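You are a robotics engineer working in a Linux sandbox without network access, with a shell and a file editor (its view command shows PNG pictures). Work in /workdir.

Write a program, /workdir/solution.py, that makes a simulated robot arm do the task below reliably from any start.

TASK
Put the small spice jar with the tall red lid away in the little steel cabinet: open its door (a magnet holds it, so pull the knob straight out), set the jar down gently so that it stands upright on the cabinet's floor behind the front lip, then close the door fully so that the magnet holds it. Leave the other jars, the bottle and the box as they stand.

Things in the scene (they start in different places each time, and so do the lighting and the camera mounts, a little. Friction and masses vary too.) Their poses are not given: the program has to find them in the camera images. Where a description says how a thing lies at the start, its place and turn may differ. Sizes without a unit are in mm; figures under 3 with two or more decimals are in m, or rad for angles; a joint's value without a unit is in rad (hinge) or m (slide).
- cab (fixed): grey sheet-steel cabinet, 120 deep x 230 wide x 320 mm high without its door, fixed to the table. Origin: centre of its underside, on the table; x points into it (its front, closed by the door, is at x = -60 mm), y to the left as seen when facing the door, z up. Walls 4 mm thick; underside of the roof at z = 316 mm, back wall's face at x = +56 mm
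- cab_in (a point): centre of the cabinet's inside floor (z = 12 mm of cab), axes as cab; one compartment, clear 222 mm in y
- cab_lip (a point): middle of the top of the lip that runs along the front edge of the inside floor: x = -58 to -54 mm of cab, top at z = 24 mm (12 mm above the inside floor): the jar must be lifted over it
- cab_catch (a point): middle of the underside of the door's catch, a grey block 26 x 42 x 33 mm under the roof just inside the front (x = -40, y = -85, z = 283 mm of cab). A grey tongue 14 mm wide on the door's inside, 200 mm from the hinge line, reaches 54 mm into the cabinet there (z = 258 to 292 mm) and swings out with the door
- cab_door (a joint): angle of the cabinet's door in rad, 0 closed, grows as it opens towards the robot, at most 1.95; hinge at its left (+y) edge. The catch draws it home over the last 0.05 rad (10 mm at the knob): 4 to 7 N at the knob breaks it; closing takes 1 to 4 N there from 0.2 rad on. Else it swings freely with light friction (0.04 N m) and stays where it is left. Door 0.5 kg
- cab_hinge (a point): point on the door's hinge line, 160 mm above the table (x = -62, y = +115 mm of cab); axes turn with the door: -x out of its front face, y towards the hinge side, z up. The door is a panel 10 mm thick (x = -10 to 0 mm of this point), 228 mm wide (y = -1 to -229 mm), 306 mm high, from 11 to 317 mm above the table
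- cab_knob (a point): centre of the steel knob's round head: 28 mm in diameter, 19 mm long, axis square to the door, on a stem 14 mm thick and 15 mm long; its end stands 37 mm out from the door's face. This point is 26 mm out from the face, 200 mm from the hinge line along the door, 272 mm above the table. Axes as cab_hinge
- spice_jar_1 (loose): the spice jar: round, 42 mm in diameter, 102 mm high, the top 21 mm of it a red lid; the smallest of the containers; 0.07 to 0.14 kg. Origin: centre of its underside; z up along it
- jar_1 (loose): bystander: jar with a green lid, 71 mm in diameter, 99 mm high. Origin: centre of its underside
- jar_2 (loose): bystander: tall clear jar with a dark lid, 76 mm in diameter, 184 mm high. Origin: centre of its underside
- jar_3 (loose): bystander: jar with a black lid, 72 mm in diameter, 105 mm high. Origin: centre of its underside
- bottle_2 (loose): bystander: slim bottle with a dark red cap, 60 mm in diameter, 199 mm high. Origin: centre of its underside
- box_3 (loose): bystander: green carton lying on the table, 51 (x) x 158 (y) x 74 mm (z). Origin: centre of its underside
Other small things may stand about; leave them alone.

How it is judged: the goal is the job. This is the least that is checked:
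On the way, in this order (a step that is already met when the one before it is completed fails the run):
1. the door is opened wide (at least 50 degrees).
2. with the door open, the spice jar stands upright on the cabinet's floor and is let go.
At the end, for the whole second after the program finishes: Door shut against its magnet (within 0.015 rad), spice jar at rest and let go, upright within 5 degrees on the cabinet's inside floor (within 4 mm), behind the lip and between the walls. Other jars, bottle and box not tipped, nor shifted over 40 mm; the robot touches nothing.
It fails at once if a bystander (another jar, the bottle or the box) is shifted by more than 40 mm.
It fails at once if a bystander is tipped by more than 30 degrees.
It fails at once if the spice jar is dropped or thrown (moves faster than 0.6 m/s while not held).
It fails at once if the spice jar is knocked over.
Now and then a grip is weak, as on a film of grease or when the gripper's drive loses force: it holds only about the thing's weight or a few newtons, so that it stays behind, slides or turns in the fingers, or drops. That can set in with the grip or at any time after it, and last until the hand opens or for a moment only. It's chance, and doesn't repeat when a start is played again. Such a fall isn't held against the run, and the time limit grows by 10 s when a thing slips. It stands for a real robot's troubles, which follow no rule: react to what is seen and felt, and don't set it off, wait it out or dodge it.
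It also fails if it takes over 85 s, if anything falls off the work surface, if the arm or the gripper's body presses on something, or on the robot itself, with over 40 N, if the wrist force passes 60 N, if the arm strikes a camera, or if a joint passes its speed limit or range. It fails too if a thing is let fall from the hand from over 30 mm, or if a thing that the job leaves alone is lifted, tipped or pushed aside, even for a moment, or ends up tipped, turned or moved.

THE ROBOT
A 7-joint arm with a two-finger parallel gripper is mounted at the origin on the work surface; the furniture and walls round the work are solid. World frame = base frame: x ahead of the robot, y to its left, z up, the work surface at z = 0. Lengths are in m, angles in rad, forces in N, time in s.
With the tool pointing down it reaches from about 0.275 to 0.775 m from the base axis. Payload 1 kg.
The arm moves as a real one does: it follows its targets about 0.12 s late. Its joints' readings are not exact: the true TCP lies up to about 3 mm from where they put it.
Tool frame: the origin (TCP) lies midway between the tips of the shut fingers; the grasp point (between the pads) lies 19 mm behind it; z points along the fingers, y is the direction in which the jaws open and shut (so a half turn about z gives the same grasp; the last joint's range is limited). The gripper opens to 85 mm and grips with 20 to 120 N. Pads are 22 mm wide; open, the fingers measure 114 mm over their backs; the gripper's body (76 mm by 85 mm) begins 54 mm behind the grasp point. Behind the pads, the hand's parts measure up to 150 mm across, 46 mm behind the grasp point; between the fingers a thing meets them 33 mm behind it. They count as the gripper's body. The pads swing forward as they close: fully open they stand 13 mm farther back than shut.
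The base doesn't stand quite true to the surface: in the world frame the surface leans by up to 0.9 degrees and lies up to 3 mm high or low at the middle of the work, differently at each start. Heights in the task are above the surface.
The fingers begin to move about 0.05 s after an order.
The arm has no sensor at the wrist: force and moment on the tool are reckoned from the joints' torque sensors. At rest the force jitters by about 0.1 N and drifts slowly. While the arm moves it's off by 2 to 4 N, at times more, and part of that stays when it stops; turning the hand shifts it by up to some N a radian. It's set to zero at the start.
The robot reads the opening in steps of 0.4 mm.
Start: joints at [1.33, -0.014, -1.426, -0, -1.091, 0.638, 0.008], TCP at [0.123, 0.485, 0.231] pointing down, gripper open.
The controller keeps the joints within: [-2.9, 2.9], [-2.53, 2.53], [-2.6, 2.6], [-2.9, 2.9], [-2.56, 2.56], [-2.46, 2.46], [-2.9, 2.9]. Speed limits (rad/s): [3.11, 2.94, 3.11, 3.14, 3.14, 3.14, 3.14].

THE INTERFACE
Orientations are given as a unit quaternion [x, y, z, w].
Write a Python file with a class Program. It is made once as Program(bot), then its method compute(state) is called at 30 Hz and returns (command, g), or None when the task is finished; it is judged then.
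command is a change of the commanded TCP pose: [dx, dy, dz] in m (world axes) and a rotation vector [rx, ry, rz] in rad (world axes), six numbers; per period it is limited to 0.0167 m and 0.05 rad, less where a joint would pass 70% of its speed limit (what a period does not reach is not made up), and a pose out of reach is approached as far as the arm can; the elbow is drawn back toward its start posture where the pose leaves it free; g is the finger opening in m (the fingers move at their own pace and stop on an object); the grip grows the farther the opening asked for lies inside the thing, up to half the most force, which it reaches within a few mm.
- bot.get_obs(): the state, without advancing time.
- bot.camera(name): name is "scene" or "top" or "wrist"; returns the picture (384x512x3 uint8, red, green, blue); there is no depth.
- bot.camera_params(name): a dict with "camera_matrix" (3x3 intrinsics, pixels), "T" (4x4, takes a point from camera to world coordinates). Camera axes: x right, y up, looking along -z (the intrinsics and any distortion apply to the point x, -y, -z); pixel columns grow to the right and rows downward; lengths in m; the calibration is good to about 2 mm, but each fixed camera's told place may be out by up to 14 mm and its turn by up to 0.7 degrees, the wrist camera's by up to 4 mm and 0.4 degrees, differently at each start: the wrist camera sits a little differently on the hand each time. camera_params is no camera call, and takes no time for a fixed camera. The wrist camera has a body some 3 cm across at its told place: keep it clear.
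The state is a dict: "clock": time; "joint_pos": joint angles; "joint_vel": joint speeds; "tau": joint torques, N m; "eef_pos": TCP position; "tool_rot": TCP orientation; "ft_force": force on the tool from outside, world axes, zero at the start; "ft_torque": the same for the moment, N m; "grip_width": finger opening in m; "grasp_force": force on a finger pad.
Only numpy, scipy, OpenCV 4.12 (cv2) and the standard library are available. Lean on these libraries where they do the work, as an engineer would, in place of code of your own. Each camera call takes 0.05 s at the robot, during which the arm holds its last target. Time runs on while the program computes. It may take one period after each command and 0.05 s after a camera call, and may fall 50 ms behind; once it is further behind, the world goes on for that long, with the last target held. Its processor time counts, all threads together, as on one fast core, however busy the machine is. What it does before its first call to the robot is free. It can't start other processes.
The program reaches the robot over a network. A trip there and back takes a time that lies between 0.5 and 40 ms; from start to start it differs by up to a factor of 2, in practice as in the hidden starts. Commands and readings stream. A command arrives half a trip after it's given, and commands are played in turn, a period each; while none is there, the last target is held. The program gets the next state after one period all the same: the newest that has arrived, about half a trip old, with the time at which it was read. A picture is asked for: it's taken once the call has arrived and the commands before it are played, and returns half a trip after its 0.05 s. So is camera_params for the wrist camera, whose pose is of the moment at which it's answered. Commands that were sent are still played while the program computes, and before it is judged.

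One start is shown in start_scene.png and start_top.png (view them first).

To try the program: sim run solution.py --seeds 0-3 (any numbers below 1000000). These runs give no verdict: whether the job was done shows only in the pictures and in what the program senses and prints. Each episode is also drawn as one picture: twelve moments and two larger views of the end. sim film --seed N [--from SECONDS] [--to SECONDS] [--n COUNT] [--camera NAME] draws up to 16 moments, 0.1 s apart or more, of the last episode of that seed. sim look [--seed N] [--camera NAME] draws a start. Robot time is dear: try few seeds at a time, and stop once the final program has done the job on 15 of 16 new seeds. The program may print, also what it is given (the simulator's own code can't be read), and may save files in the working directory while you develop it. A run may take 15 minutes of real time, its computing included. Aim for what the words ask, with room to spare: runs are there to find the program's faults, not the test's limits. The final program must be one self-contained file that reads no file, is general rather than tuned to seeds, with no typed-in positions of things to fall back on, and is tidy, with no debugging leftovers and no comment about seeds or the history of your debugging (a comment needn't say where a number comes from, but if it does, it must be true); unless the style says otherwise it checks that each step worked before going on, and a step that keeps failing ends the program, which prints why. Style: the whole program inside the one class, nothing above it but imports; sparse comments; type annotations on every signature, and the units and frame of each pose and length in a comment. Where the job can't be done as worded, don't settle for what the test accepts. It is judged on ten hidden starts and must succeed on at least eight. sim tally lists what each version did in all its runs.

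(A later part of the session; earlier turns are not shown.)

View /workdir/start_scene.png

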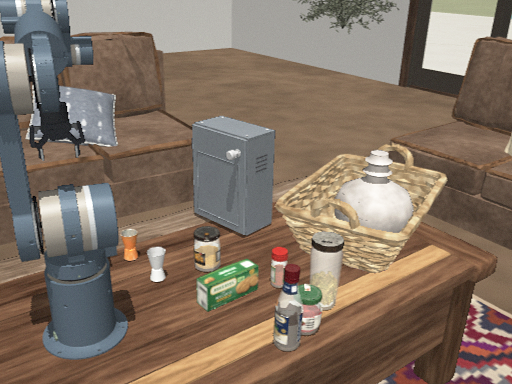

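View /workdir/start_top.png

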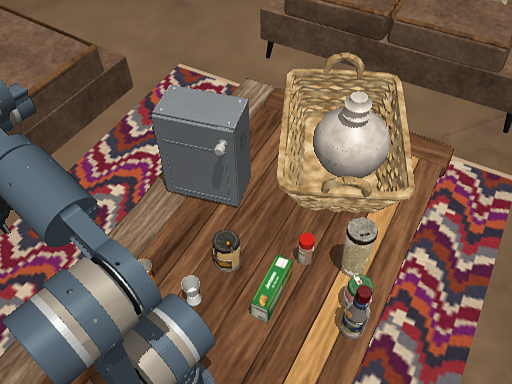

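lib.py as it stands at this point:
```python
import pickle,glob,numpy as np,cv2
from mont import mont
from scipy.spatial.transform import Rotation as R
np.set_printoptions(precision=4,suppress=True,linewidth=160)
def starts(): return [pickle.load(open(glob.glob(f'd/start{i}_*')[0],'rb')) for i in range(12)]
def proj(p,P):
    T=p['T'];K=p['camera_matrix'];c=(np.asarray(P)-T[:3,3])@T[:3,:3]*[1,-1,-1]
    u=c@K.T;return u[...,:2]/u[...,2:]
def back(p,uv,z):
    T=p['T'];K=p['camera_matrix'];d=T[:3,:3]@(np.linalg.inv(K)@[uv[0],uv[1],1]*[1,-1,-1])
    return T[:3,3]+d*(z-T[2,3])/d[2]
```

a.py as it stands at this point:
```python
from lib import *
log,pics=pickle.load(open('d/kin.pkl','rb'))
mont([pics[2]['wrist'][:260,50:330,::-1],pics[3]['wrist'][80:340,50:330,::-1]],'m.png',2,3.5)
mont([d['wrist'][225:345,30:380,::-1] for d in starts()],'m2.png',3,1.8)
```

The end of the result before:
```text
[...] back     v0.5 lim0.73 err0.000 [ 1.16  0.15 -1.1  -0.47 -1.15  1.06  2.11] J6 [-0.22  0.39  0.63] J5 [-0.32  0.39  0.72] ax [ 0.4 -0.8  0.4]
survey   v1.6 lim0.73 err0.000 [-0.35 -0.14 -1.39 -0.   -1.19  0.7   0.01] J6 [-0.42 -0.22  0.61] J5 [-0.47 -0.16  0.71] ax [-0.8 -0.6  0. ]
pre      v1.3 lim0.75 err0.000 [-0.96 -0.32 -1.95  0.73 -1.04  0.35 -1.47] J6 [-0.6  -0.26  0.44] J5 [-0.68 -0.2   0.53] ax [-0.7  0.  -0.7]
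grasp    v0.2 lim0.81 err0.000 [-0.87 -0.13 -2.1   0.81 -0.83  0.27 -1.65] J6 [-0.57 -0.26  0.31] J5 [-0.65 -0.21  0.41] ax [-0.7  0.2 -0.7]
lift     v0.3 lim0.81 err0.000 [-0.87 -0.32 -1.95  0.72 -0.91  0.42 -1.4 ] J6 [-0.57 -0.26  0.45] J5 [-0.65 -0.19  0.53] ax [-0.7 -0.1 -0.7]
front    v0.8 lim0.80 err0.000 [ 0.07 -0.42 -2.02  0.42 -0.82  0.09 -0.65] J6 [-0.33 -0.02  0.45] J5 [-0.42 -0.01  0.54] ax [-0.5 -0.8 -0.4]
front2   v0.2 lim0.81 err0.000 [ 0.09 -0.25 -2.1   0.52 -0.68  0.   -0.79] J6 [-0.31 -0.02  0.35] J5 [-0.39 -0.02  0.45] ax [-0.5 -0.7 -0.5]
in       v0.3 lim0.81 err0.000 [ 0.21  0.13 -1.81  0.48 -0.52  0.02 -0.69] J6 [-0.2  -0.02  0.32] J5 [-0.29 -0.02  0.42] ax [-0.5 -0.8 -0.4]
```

```bash
cd /workdir; cat > a.py <<'E'
from lib import *
D=starts();o=[];o2=[]
for d in D:
    im=d['top'];hsv=cv2.cvtColor(cv2.GaussianBlur(im,(3,3),0),cv2.COLOR_RGB2HSV)
    o.append(cv2.cvtColor(np.clip(hsv[...,1]*3.,0,255).astype(np.uint8),cv2.COLOR_GRAY2BGR))
    f=im.astype(float)+1;r=f[...,0]/np.maximum(f[...,1],f[...,2])
    m=((r>2.8)&(f[...,0]>45)).astype(np.uint8);m=cv2.morphologyEx(m,cv2.MORPH_OPEN,np.ones((3,3)))
    n,l,st,c=cv2.connectedComponentsWithStats(m)
    print([(int(st[i,4]),c[i].astype(int).tolist(),np.median(im[l==i],0).astype(int).tolist()) for i in range(1,n) if st[i,4]>70])
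    v=im[...,::-1].copy();v[m>0]=(0,255,0);o2.append(v)
mont(o,'m.png',4,1);mont(o2,'m2.png',4,1)
E
python3 a.py
```

View /workdir/m.png

```text
[(209, [313, 228], [226, 44, 33])]
[(203, [296, 219], [225, 45, 33])]
[(211, [346, 230], [224, 41, 27])]
[(193, [283, 204], [232, 46, 31])]
[(208, [295, 229], [242, 46, 32])]
[(203, [285, 227], [243, 44, 29])]
[(152, [313, 210], [217, 48, 34])]
[(198, [293, 203], [220, 38, 26])]
[(206, [281, 232], [241, 46, 31])]
[(194, [288, 209], [243, 44, 28])]
[(177, [264, 199], [223, 50, 35])]
[(193, [276, 217], [129, 27, 20])]
```

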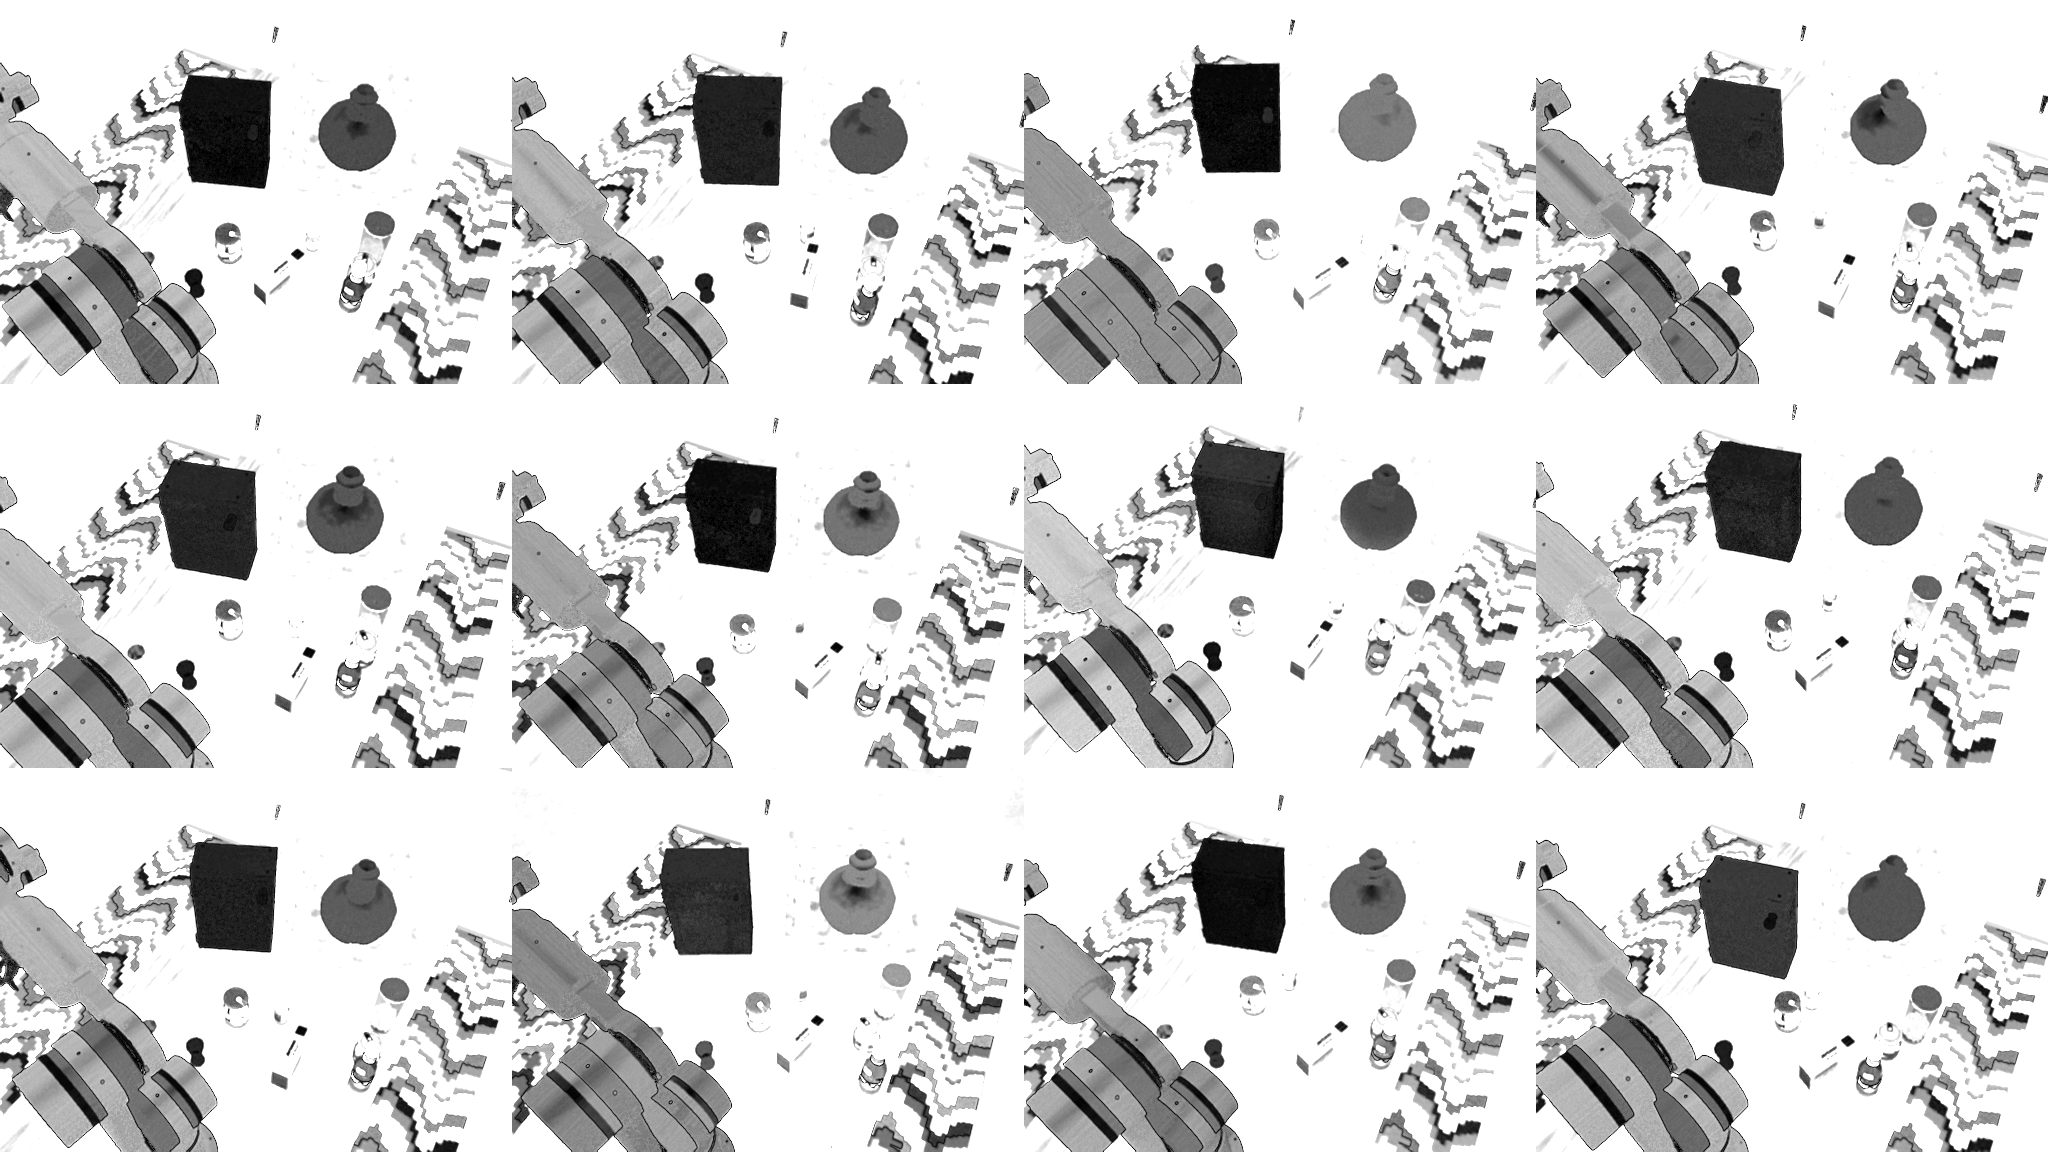

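```bash
cd /workdir; cat > v1.py <<'E'
from collections.abc import Callable, Generator
from itertools import product
from typing import Any

import cv2
import numpy as np
from scipy.ndimage import map_coordinates
from scipy.optimize import least_squares, minimize
from scipy.spatial.transform import Rotation


class Program:
    HZ = 30
    HINGE = np.array([-0.062, 0.115, 0.0])
    KNOB = np.array([-0.036, -0.200, 0.272])
    BODY = np.array(list(product((-0.060, 0.060), (-0.115, 0.115), (0.0, 0.320))))
    PANEL = np.array(list(product((-0.010, 0.0), (-0.229, -0.001), (0.011, 0.317))))
    KNOB_PITCH = np.radians(25)
    DOOR_OPEN = 1.75

    def __init__(self, bot):
        cv2.setNumThreads(1)
        self.bot = bot
        self.state = bot.get_obs()
        self.pos = np.array(self.state["eef_pos"])
        self.rot = Rotation.from_quat(self.state["tool_rot"])
        self.opening = 0.085
        self.steps = self.run()

    def compute(self, state):
        self.state = state
        return next(self.steps, None)

    def run(self):
        self.cab = self.find_cabinet(self.snap("top"))
        lid = self.find_lid(self.snap("top"))
        print('rough', self.cab, lid)
        yield from self.move(self.pos + [0.03, -0.03, 0.15], self.rot)
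        views = []
        for spot, pitch in (([-0.25, 0.04, 0.39], 38),([-0.19, -0.07, 0.37], 40)):
            yield from self.move(self.to_world(spot), self.hand(self.cab[3], np.radians(pitch)))
            yield from self.settle()
            views.append(self.snap("wrist"))
            print(self.fit_cabinet(views[-1:], self.cab))
        self.cab = self.fit_cabinet(views, self.cab)
        print('fine', self.cab)
        self.opening = 0.06
        yield from self.move(*self.knob_pose(0, 0.11))
        yield from self.settle()
        self.snap("wrist")
        yield from self.move(*self.knob_pose(0, 0.0), speed=0.15)
        yield from self.settle()
        self.snap("wrist")
        zero = np.array(self.state["ft_force"])
        shift = np.zeros(3)
        self.opening = 0.015
        angles = np.r_[np.zeros(20), 0.12*self.ease(25), 0.12+(self.DOOR_OPEN-0.12)*self.ease(110), np.full(6,self.DOOR_OPEN)]
        for i,a in enumerate(angles):
            axes = Rotation.from_euler("z", self.cab[3] - a)
            f = axes.inv().apply(self.state["ft_force"] - zero)
            shift += 1.5e-5 * (f - np.clip(f, -3, 3)) * [0, 1, 1]
            pos, rot = self.knob_pose(a, 0)
            yield self.command(pos + axes.apply(shift), rot)
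            if i%6==0: print(i, round(a,2), f.round(1), (shift*1e3).round(1), round(self.state['grip_width'],4), round(self.state['grasp_force'],1))
        self.snap("wrist")
        self.opening = 0.06
        yield from self.wait(0.5)
        yield from self.move(*self.knob_pose(self.DOOR_OPEN, 0.11))
        yield from self.settle()
        self.snap("wrist"); self.snap("top"); self.snap("scene")
        yaw = np.arctan2(lid[1], lid[0])
        rot = self.hand(yaw, np.radians(15))
        self.opening = 0.085
        yield from self.move(self.to_world([-0.25,-0.1,0.42]), self.hand(yaw, np.radians(15)))
        for side in (0.04,0,-0.04):
            yield from self.move(lid*[1,1,0]+[0,0,0.32]+Rotation.from_euler('z',yaw).apply([-0.07,side+0.025,0]), rot)
            yield from self.settle()
            self.snap("wrist")

    def command(self, pos, rot):
        delta = np.r_[pos - self.pos, (rot * self.rot.inv()).as_rotvec()]
        self.pos, self.rot = np.array(pos), rot
        return delta, self.opening

    @staticmethod
    def ease(n):
        return (1 - np.cos(np.pi * np.arange(1, n + 1) / n)) / 2

    def wait(self, seconds):
        for _ in range(round(seconds * self.HZ)):
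            yield self.command(self.pos, self.rot)

    def move(self, pos, rot, speed=0.3, turn_rate=1.0):
        pos0, rot0 = self.pos, self.rot
        turn = (rot * rot0.inv()).as_rotvec()
        dist = np.linalg.norm(pos - pos0)
        seconds = max(np.pi / 2 * max(dist / speed, np.linalg.norm(turn) / turn_rate), 2.2*np.sqrt(dist), 0.2)
        for s in self.ease(int(np.ceil(seconds * self.HZ))):
            yield self.command(pos0 + s * (pos - pos0), Rotation.from_rotvec(s * turn) * rot0)

    def settle(self):
        yield from self.wait(0.2)
        for _ in range(20):
            if np.abs(self.state["joint_vel"]).max() < 0.015:
                break
            yield from self.wait(1 / self.HZ)
        print('settle',round(self.state['clock'],2),_,((self.state['eef_pos']-self.pos)*1e3).round(1),np.round(self.state['joint_pos'],2))

    @staticmethod
    def hand(yaw, pitch):
        return Rotation.from_euler("ZYX", [yaw, -pitch, np.pi])

    def to_world(self, points, cab=None):
        cab = self.cab if cab is None else cab
        return (Rotation.from_rotvec([cab[4], cab[5], 0]) * Rotation.from_euler("z", cab[3])).apply(points) + cab[:3]

    def on_door(self, points, angle):
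        return self.HINGE + Rotation.from_euler("z", -angle).apply(points)

    def knob_pose(self, angle, back):
        rot = self.hand(self.cab[3] - angle, self.KNOB_PITCH)
        return self.to_world(self.on_door(self.KNOB - [0.002, 0, 0], angle)) + rot.apply([0, 0, 0.016 - back]), rot

    def snap(self, name):
        image = self.bot.camera(name)
        params = self.bot.camera_params(name)
        pose = np.asarray(params["T"]) @ np.diag([1.0, -1, -1, 1])
        return {"image": image, "K": np.asarray(params["camera_matrix"]), "R": pose[:3, :3], "eye": pose[:3, 3]}

    @staticmethod
    def project(view, points):
        uvw = (points - view["eye"]) @ view["R"] @ view["K"].T
        return uvw[..., :2] / uvw[..., 2:]

    @staticmethod
    def at_height(view, pixel, z):
        ray = view["R"] @ np.linalg.solve(view["K"], [*pixel, 1])
        return view["eye"] + ray * (z - view["eye"][2]) / ray[2]

    @staticmethod
    def grey_mask(image):
        hsv = cv2.cvtColor(cv2.GaussianBlur(image, (3, 3), 0), cv2.COLOR_RGB2HSV)
        return (hsv[..., 1] < 42).astype(np.uint8)

    def shut_corners(self):
        return np.vstack([self.BODY, self.on_door(self.PANEL, 0)])

    def find_cabinet(self, view):
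        mask = cv2.morphologyEx(self.grey_mask(view["image"]), cv2.MORPH_OPEN, np.ones((11, 11)))
        outlines, _ = cv2.findContours(mask, cv2.RETR_EXTERNAL, cv2.CHAIN_APPROX_SIMPLE)
        corners = self.shut_corners()

        def misfit(x, blob):
            hull = cv2.convexHull(np.float32(self.project(view, self.to_world(corners, [x[0], x[1], 0, x[2], 0, 0]))))
            common = cv2.intersectConvexConvex(hull, blob)[0]
            return 1 - common / (cv2.contourArea(hull) + cv2.contourArea(blob) - common)

        fits = []
        for outline in sorted(outlines, key=cv2.contourArea)[-3:]:
            blob = np.float32(cv2.convexHull(outline))
            moments = cv2.moments(blob)
            x, y, _ = self.at_height(view, np.array([moments["m10"], moments["m01"]]) / moments["m00"], 0.16)
            for turn in np.arange(-1.0, 1.01, 0.1):
                guess = np.array([x, y, np.arctan2(y, x) + turn])
                fits.append((misfit(guess, blob), guess, blob))
        _, guess, blob = min(fits, key=lambda fit: fit[0])
        simplex = guess + np.vstack([np.zeros(3), np.diag([0.01, 0.01, 0.1])])
        best = minimize(misfit, guess, args=(blob,), method="Nelder-Mead", options={"initial_simplex": simplex, "xatol": 1e-3, "fatol": 1e-3})
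        print('iou',1-best.fun)
        return np.array([best.x[0], best.x[1], 0, best.x[2], 0, 0])

    def find_lid(self, view):
        rgb = view["image"].astype(np.float32) + 1
        mask = (rgb[..., 0] > 2.8 * rgb[..., 1:].max(axis=2)) & (rgb[..., 0] > 45)
        mask = cv2.morphologyEx(np.uint8(mask), cv2.MORPH_OPEN, np.ones((3, 3)))
        n, _, stats, centres = cv2.connectedComponentsWithStats(mask)
        return self.at_height(view, centres[1 + np.argmax(stats[1:, 4])], 0.092)

    def fit_cabinet(self, views, cab):
        corners = self.shut_corners()
        start = cab.copy()
        greys = [cv2.GaussianBlur(np.float32(self.grey_mask(v["image"])), (0, 0), 1.5) for v in views]
        colours = [np.float32(v["image"]) for v in views]
        for reach in (45, 20, 8, 3, 2):
            matches = []
            for view, grey, colour in zip(views, greys, colours):
                pixels = self.project(view, self.to_world(corners, cab))
                hull = cv2.convexHull(np.float32(pixels), returnPoints=False).ravel()
                edges = list(zip(hull, np.roll(hull, -1))) + ([(9, 11)] if reach <= 3 else [])
                points, normals = [], []
                for a, b in edges:
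                    along = pixels[b] - pixels[a]
                    if np.linalg.norm(corners[b] - corners[a]) > 0.1:
                        points.append(np.linspace(corners[a], corners[b], 26)[2:-2])
                        normals.append(np.tile([along[1], -along[0]] / np.linalg.norm(along), (22, 1)))
                points, normals = np.vstack(points), np.vstack(normals)
                centres = self.project(view, self.to_world(points, cab))
                offsets = np.arange(-reach - 1, reach + 1.1, 0.25 if reach <= 3 else 1.0)
                lines = centres[:, None] + offsets[:, None] * normals[:, None]
                lines32 = np.float32(lines)
                if reach > 3:
                    profile = cv2.remap(grey, lines32, None, cv2.INTER_LINEAR, borderMode=cv2.BORDER_REPLICATE)
                    best = np.argmax(np.cumsum(profile - 0.5, axis=1), axis=1)
                else:
                    profile = cv2.remap(colour, lines32, None, cv2.INTER_CUBIC, borderMode=cv2.BORDER_REPLICATE)
                    best = 3 + np.argmax(np.linalg.norm(profile[:, 6:] - profile[:, :-6], axis=2), axis=1)
                found = lines[np.arange(len(best)), best]
                good = (np.abs(offsets[best]) < reach) & (found.min(axis=1) > 3) & (found[:, 0] < 508) & (found[:, 1] < 232)
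                matches.append((view, points[good], normals[good], found[good]))

            def residuals(x):
                gaps = [((self.project(v, self.to_world(p, x)) - f) * n).sum(axis=1) for v, p, n, f in matches]
                return np.concatenate(gaps + [(x - start) / [0.03, 0.03, 0.004, 0.1, 0.004, 0.004]*.5])

            fit = least_squares(residuals, cab, loss="soft_l1", f_scale=max(reach / 8, 0.5), x_scale=0.01, max_nfev=8)
            cab = fit.x
        self.dbg=matches
        print('n',len(fit.fun),'inl',np.mean(np.abs(fit.fun)<1),'med',np.median(np.abs(fit.fun)))
        return cab
E
cat > a.py <<'E'
from lib import *
import v1,time
class B:
    def __init__(s,d):s.d=d
    def get_obs(s):return s.d['obs']
    def camera(s,n):return s.d[n]
    def camera_params(s,n):return s.d[n+'_p']
for d in starts():
    p=v1.Program(B(d));t=time.time();c=p.find_cabinet(p.snap('top'));print(c[:2],np.degrees(c[3]),p.find_lid(p.snap('top')),time.time()-t)
log,pics=pickle.load(open('d/kin.pkl','rb'))
p=v1.Program(B(starts()[0]));c=p.find_cabinet(p.snap('top'));print(c);o=[]
for i in (1,2,3):
    p.bot=B(pics[i]);v=p.snap('wrist');t=time.time();p.cab=p.fit_cabinet([v],c);print(p.cab,p.to_world(p.on_door(p.KNOB,0)),time.time()-t)
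    im=cv2.resize(v['image'][...,::-1],None,fx=3,fy=3,interpolation=cv2.INTER_CUBIC)
    for f in p.dbg[0][3]:cv2.circle(im,np.int32(f*3+1),2,(0,0,255),-1)
    for f in p.project(v,p.to_world(np.vstack([p.dbg[0][1],p.on_door([p.KNOB,p.KNOB-[.011,0,0]],0)]))):cv2.circle(im,np.int32(f*3+1),2,(0,255,0),-1)
    o.append(im[:900,600:1500] if i==1 else im[:900,100:1000])
mont(o[:2],'m.png',2,1)
E
python3 a.py
```

View /workdir/m.png

```text
iou 0.9847855129133352
[0.6346 0.2313] 22.10451063966317 [ 0.5025 -0.1135  0.092 ] 0.026613712310791016
iou 0.9860373437717409
[0.6731 0.2421] 25.240932783621044 [ 0.5302 -0.0503  0.092 ] 0.024454116821289062
iou 0.9618685791261022
[0.6413 0.2847] 27.626032021210992 [ 0.5044 -0.1847  0.092 ] 0.02358698844909668
iou 0.9750757597918444
[0.6107 0.2946] 13.141496714364255 [ 0.5409 -0.0041  0.092 ] 0.023195981979370117
iou 0.9769890566165365
[0.6216 0.2376] 14.350339542660873 [ 0.4785 -0.086   0.092 ] 0.023111820220947266
iou 0.9708347277353448
[0.6585 0.2415] 17.62818075046279 [ 0.4745 -0.0522  0.092 ] 0.024121999740600586
iou 0.9833118145150067
[0.6486 0.285 ] 18.88685515177789 [ 0.5441 -0.0993  0.092 ] 0.024267196655273438
iou 0.9854533937819465
[0.6841 0.2569] 11.951739837421934 [ 0.5445 -0.0429  0.092 ] 0.022985219955444336
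iou 0.9896089601981197
[0.6832 0.2464] 24.752645069895454 [ 0.4736 -0.0255  0.092 ] 0.024379491806030273
iou 0.9790264027792924
[0.6258 0.2878] 23.578501615237922 [ 0.5339 -0.0434  0.092 ] 0.022865772247314453
iou 0.9752992124814147
[0.6663 0.2476] 13.62255202252974 [0.5365 0.0349 0.092 ] 0.022725820541381836
iou 0.9786662516020463
[0.558  0.2223] 13.867042165884953 [ 0.4789 -0.0108  0.092 ] 0.023813962936401367
iou 0.9847855129133352
[0.6346 0.2313 0.     0.3858 0.     0.    ]
n 98 inl 0.9693877551020408 med 0.3005287436436216
[ 0.6443  0.2429  0.0022  0.3751  0.0053 -0.0292] [0.5763 0.1264 0.2717] 0.05067324638366699
n 130 inl 0.9461538461538461 med 0.290441426817833
[ 0.6382  0.2392  0.0021  0.3741  0.0017 -0.019 ] [0.5729 0.1238 0.2727] 0.033557891845703125
n 110 inl 0.990909090909091 med 0.2092749391532011
[ 0.6341  0.2355  0.0014  0.38   -0.0086  0.0054] [0.5761 0.1225 0.2747] 0.032840728759765625
```

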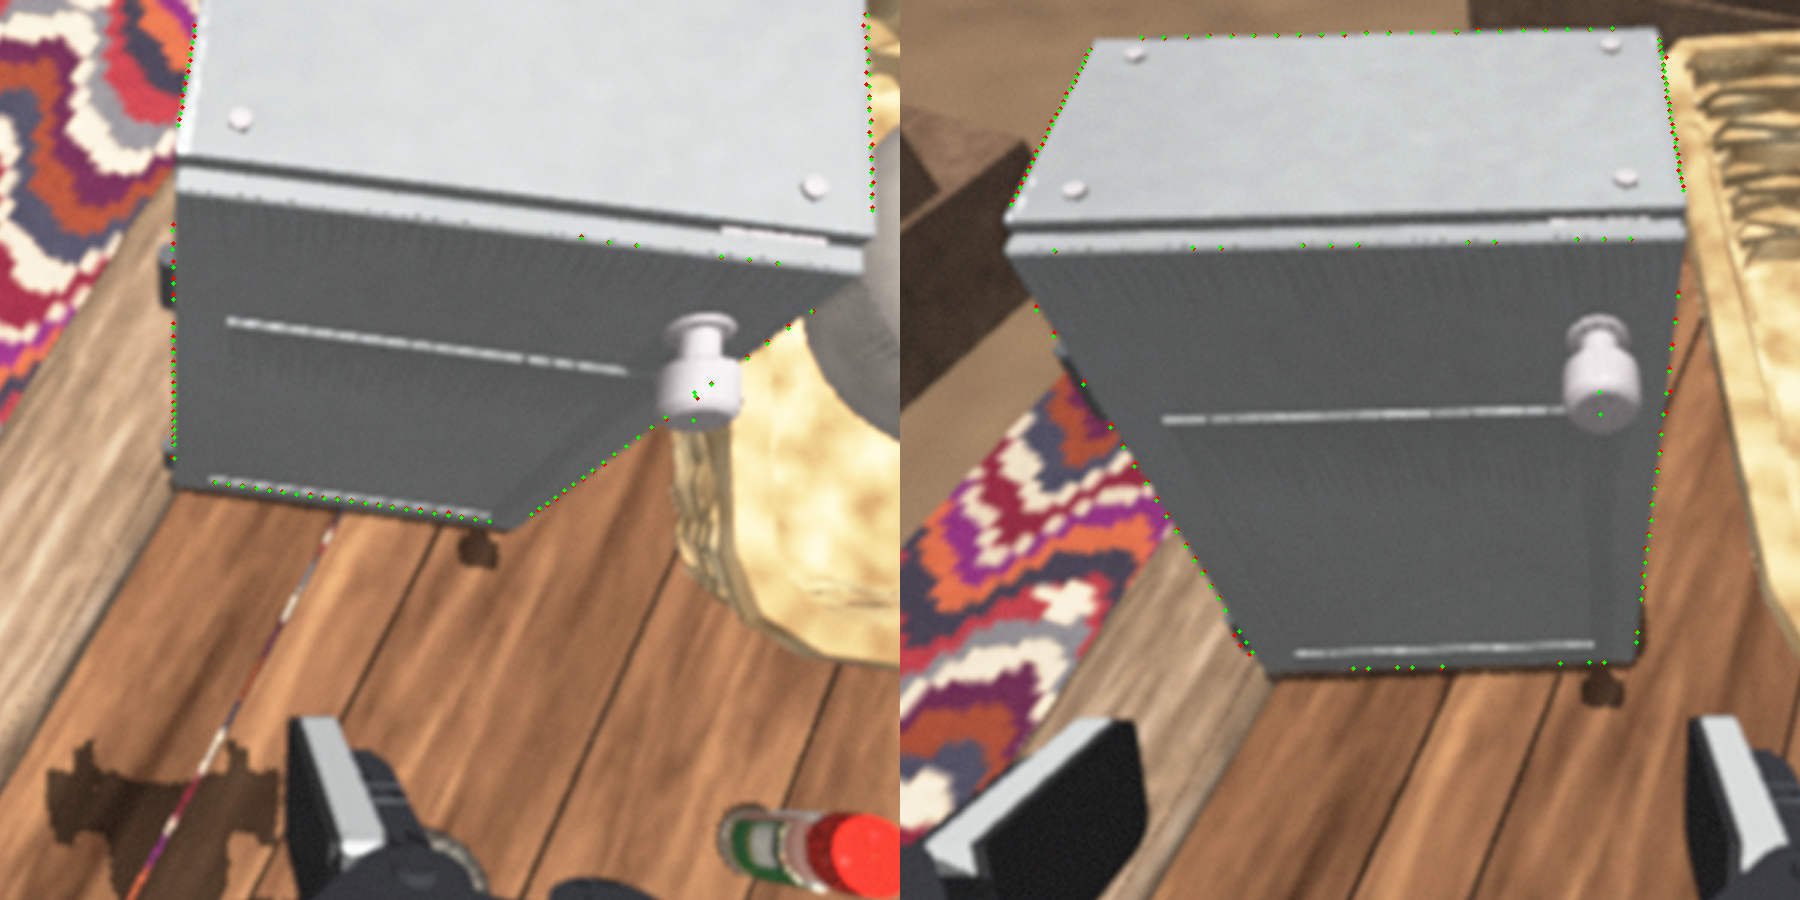

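```bash
cd /workdir; python3 - <<'E'
s=open('v1.py').read()
s=s.replace("for reach in (45, 20, 8, 3, 2):","for reach in (45, 20, 8, 4, 3):").replace("reach <= 3","reach <= 4").replace("if reach > 3:","if reach > 4:")
s=s.replace("""if np.linalg.norm(corners[b] - corners[a]) > 0.1:""","""if np.linalg.norm(corners[b] - corners[a]) > 0.1 and (reach > 4 or corners[[a, b], 2].max() > 0.1):""")
s=s.replace("(x - start) / [0.03, 0.03, 0.004, 0.1, 0.004, 0.004]*.5]","(x - start) / [0.03, 0.03, 0.004, 0.1, 0.004, 0.004]]").replace("start = cab.copy()","start = cab * [1, 1, 0, 1, 0, 0]")
open('v1.py','w').write(s)
E
python3 a.py | tail -6
cat > mkdev.sh <<'E'
#!/bin/bash
# dev copy of a program that records pictures and states
cp $1 dev.py
cat >> dev.py <<'F'

import pickle, os
_Base = Program
class Program(_Base):
    def __init__(s, bot):
        s._views=[]; s._log=[]
        super().__init__(bot)
    def snap(s, name):
        v=super().snap(name); s._views.append(dict(v,name=name,state=s.state,pos=s.pos,rot=s.rot.as_quat(),cab=getattr(s,'cab',None))); return v
    def compute(s, st):
        try: r=super().compute(st)
        except Exception:
            import traceback; print(traceback.format_exc()); r=None
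        s._log.append((st,s.pos,s.rot.as_quat(),s.opening))
        if r is None:
            k='%04d'%(int(abs(s._views[0]['eye'][0])*1e6)%10000)
            print('saved',k); pickle.dump((s._views,s._log),open(f'/workdir/d/r{k}.pkl','wb'))
        return r
F
E
chmod +x mkdev.sh; ./mkdev.sh v1.py; sim run dev.py --seeds 1
```

```text
n 91 inl 0.8241758241758241 med 0.33375668563176986
[ 0.6379  0.2418  0.0021  0.3806 -0.0064  0.0107] [0.5814 0.1282 0.2755] 0.08053708076477051
n 136 inl 0.8308823529411765 med 0.4558281844731548
[ 0.6322  0.2369  0.0021  0.3836 -0.0129  0.0168] [0.5777 0.1249 0.2765] 0.07184815406799316
n 103 inl 0.970873786407767 med 0.24151187231525717
[ 0.6346  0.2362  0.0012  0.3817 -0.006   0.0045] [0.5766 0.1225 0.2742] 0.06863641738891602
seed 1: ran (19.9 s, 0.05 s of it while the program computed)
  peaks (forces smoothed over 0.04 s; joint_speed as a share of its limit): {'wrist_N': 29.63, 'joint_speed': 0.45}
  printed:
    iou 0.9611985099809881
    rough [0.64147243 0.28441008 0.         0.48295799 0.         0.        ] [ 0.50437929 -0.18470036  0.092     ]
    settle 3.08 0 [-0.3 -0.5 -0.4] [ 0.47 -0.81 -1.83  0.   -1.22  0.24 -0.01]
    n 94 inl 0.925531914893617 med 0.2235083202125201
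    [ 0.65163036  0.27439355 -0.00099434  0.49247867  0.0017359  -0.00076953]
    settle 4.25 3 [-0.3  0.5  1.4] [ 0.03 -0.62 -1.8   0.29 -1.1   0.23 -0.43]
    n 134 inl 0.9253731343283582 med 0.2596150587102005
    [ 0.64969015  0.27212252 -0.00224078  0.4908785   0.00114381  0.00622445]
    n 221 inl 0.755656108597285 med 0.539072791773146
    fine [ 0.64949185  0.27336835 -0.00275795  0.49305497  0.00242101  0.00876857]
    settle 5.37 7 [0.5 0.4 1.3] [ 0.12 -0.18 -1.41  0.16 -1.01  0.49 -0.35]
    settle 6.8 0 [0.1 0.3 0.6] [ 0.16 -0.06 -1.51  0.14 -0.91  0.36 -0.35]
    0 0.0 [0. 0. 0.] [0. 0. 0.] 0.0602 0.0
    6 0.0 [ 0.1  0.1 -0. ] [0. 0. 0.] 0.0356 0.0
    12 0.0 [-16.9   2.6  23.7] [ 0.  -0.3  1.4] 0.0261 60.9
    18 0.0 [-11.9   1.6  15.9] [ 0.  -0.3  3.1] 0.0261 59.6
    24 0.01 [-6.7  0.5  8.6] [ 0.  -0.3  3.8] 0.0261 59.0
    30 0.05 [ 6.1 -5.5 -5.9] [ 0.  -0.4  3.8] 0.0261 60.0
    36 0.09 [-0.4 -4.9  1.3] [ 0.  -0.7  3.7] 0.0261 60.6
    42 0.12 [-1.8 -4.6 -2.1] [ 0.  -0.9  3.7] 0.0261 60.2
    48 0.13 [-1.8 -4.5 -2.2] [ 0.  -1.   3.7] 0.0261 60.2
    54 0.15 [-1.2 -4.7 -7.1] [ 0.  -1.2  3.5] 0.0261 59.6
    60 0.2 [-0.6 -3.9 -7.7] [ 0.  -1.3  3.1] 0.0261 59.6
    66 0.28 [ 0.1 -3.5 -7.3] [ 0.  -1.3  2.6] 0.0261 59.7
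    72 0.37 [-0.3 -1.7 -6.4] [ 0.  -1.4  2.4] 0.0261 59.8
    78 0.47 [ 0.1 -1.1 -5.6] [ 0.  -1.4  2.1] 0.0261 59.9
    84 0.6 [-0.8 -1.4 -4.9] [ 0.  -1.4  1.9] 0.0261 59.9
    90 0.73 [-2.5 -1.1 -5.5] [ 0.  -1.4  1.8] 0.0261 59.9
    96 0.87 [-1.7  0.1 -4.5] [ 0.  -1.4  1.6] 0.0261 59.5
    102 1.0 [-0.6  5.2 -2.1] [ 0.  -1.3  1.3] 0.0261 60.7
    108 1.14 [-1.6  7.8 -2.1] [ 0.  -0.9  1.3] 0.0261 60.6
    114 1.27 [-2.5  7.3 -2.7] [ 0.  -0.5  1.2] 0.0261 60.6
    120 1.4 [-4.9  8.1 -8. ] [ 0.  -0.1  1. ] 0.0261 60.2
    126 1.5 [-6.6  8.6 -6.6] [0.  0.4 0.6] 0.0261 60.3
    132 1.59 [-7.   4.7 -4.6] [0.  0.7 0.4] 0.0261 60.5
    138 1.67 [-7.5  4.4 -3.2] [0.  0.8 0.4] 0.0261 60.5
    144 1.72 [-7.8  3.1 -4. ] [0.  0.9 0.3] 0.0261 60.5
    150 1.74 [-7.5  3.4 -4.1] [0.  1.  0.1] 0.0261 60.6
    156 1.75 [-7.   3.7 -2.2] [0.  1.1 0.1] 0.0261 60.7
    settle 13.84 3 [-0.5  1.   1. ] [ 1.12  0.22 -1.   -0.37 -1.12  1.09  2.19]
    settle 17.06 1 [-0.   0.4  0.1] [-0.16 -0.36 -1.57 -0.05 -1.17  0.51  0.18]
    settle 17.8 0 [ 0.7 -0.2  1.2] [-0.27 -0.37 -1.57 -0.02 -1.17  0.51  0.08]
    settle 18.53 0 [-0.1  0.1  0.4] [-0.38 -0.38 -1.58  0.01 -1.17  0.5  -0.03]
    saved 3574
seed 1 drawn, picture: /workdir/pics/film_14_1.png
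1 run
```

```bash
cd /workdir; cat > show.py <<'E'
from lib import *
import sys
V,L=pickle.load(open(f'd/r{sys.argv[1]}.pkl','rb'))
a=int(sys.argv[2]) if len(sys.argv)>2 else 0
b=int(sys.argv[3]) if len(sys.argv)>3 else 99
o=[]
for i,v in list(enumerate(V))[a:b]:
    im=v['image'][...,::-1].copy();cv2.putText(im,f"{i} {v['state']['clock']:.1f}",(5,20),0,.7,(0,255,255),2);o.append(im)
mont(o,'m.png',4,1)
E
python3 show.py 3574 2
```

View /workdir/m.png

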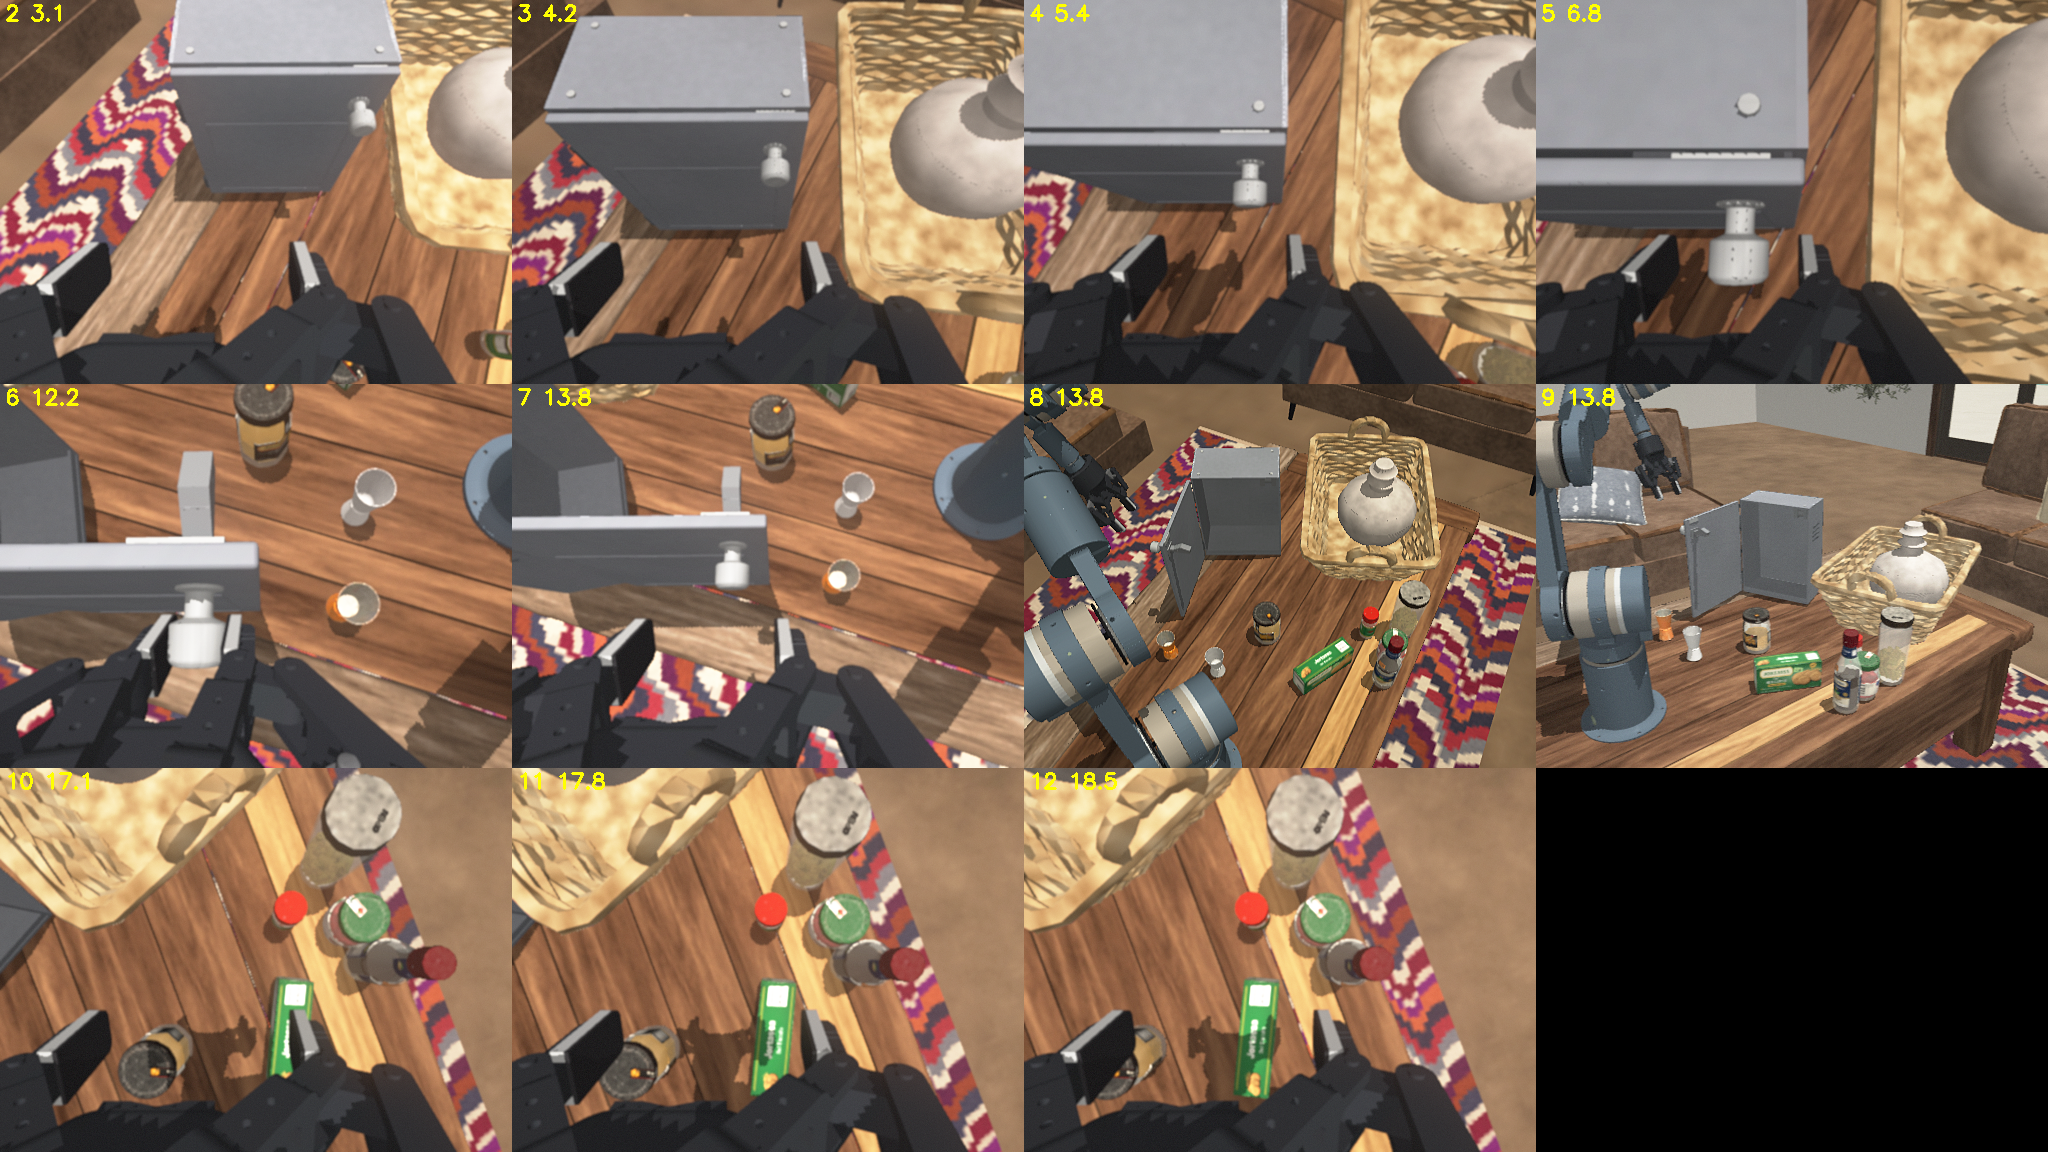

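```bash
cd /workdir; cat > st.py <<'E'
from lib import *
import time
cv2.setNumThreads(1)
def cloud(a,b):
    Rr=b['R'].T@a['R'];t=b['R'].T@(a['eye']-b['eye']);size=(512,384)
    R1,R2,P1,P2,Q,*_=cv2.stereoRectify(a['K'],None,b['K'],None,size,Rr,t.reshape(3,1))
    ims=[];hands=[]
    hand=np.zeros((384,512),np.uint8);cv2.fillPoly(hand,[np.int32([[0,275],[95,230],[135,235],[135,310],[275,310],[275,230],[335,230],[365,275],[420,280],[500,384],[0,384]])],1)
    for v,Rk,P in((a,R1,P1),(b,R2,P2)):
        m=cv2.initUndistortRectifyMap(v['K'],None,Rk,P,size,cv2.CV_32FC1)
        ims.append(cv2.remap(v['image'],*m,cv2.INTER_LINEAR))
    sg=cv2.StereoSGBM_create(minDisparity=0,numDisparities=64,blockSize=5,P1=8*3*25,P2=32*3*25,disp12MaxDiff=1,uniquenessRatio=12,speckleWindowSize=80,speckleRange=1,mode=cv2.STEREO_SGBM_MODE_SGBM_3WAY)
    d=sg.compute(*ims).astype(np.float32)/16
    P=cv2.reprojectImageTo3D(d,Q)@(a['R']@R1.T).T+a['eye']
    ok=(d>1)&(hand==0)
    return P,ok
def col(z): return cv2.applyColorMap(np.uint8(np.clip((z+.02)/.25,0,1)*255),cv2.COLORMAP_JET)
if __name__=='__main__':
    V,L=pickle.load(open('d/r3574.pkl','rb'));o=[];o2=[]
    for i,j in((10,11),(11,12)):
        t=time.time();P,ok=cloud(V[i],V[j]);print(time.time()-t)
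        im=col(np.nan_to_num(P[...,2]));im[~ok]=0;o+=[V[i]['image'][...,::-1],im]
    mont(o,'m.png',2,1.7)
E
python3 st.py
```

View /workdir/m.png

```text
0.05708742141723633
0.050713539123535156
/workdir/st.py:14: RuntimeWarning: invalid value encountered in matmul
  P=cv2.reprojectImageTo3D(d,Q)@(a['R']@R1.T).T+a['eye']
/workdir/st.py:17: RuntimeWarning: overflow encountered in divide
  def col(z): return cv2.applyColorMap(np.uint8(np.clip((z+.02)/.25,0,1)*255),cv2.COLORMAP_JET)
```

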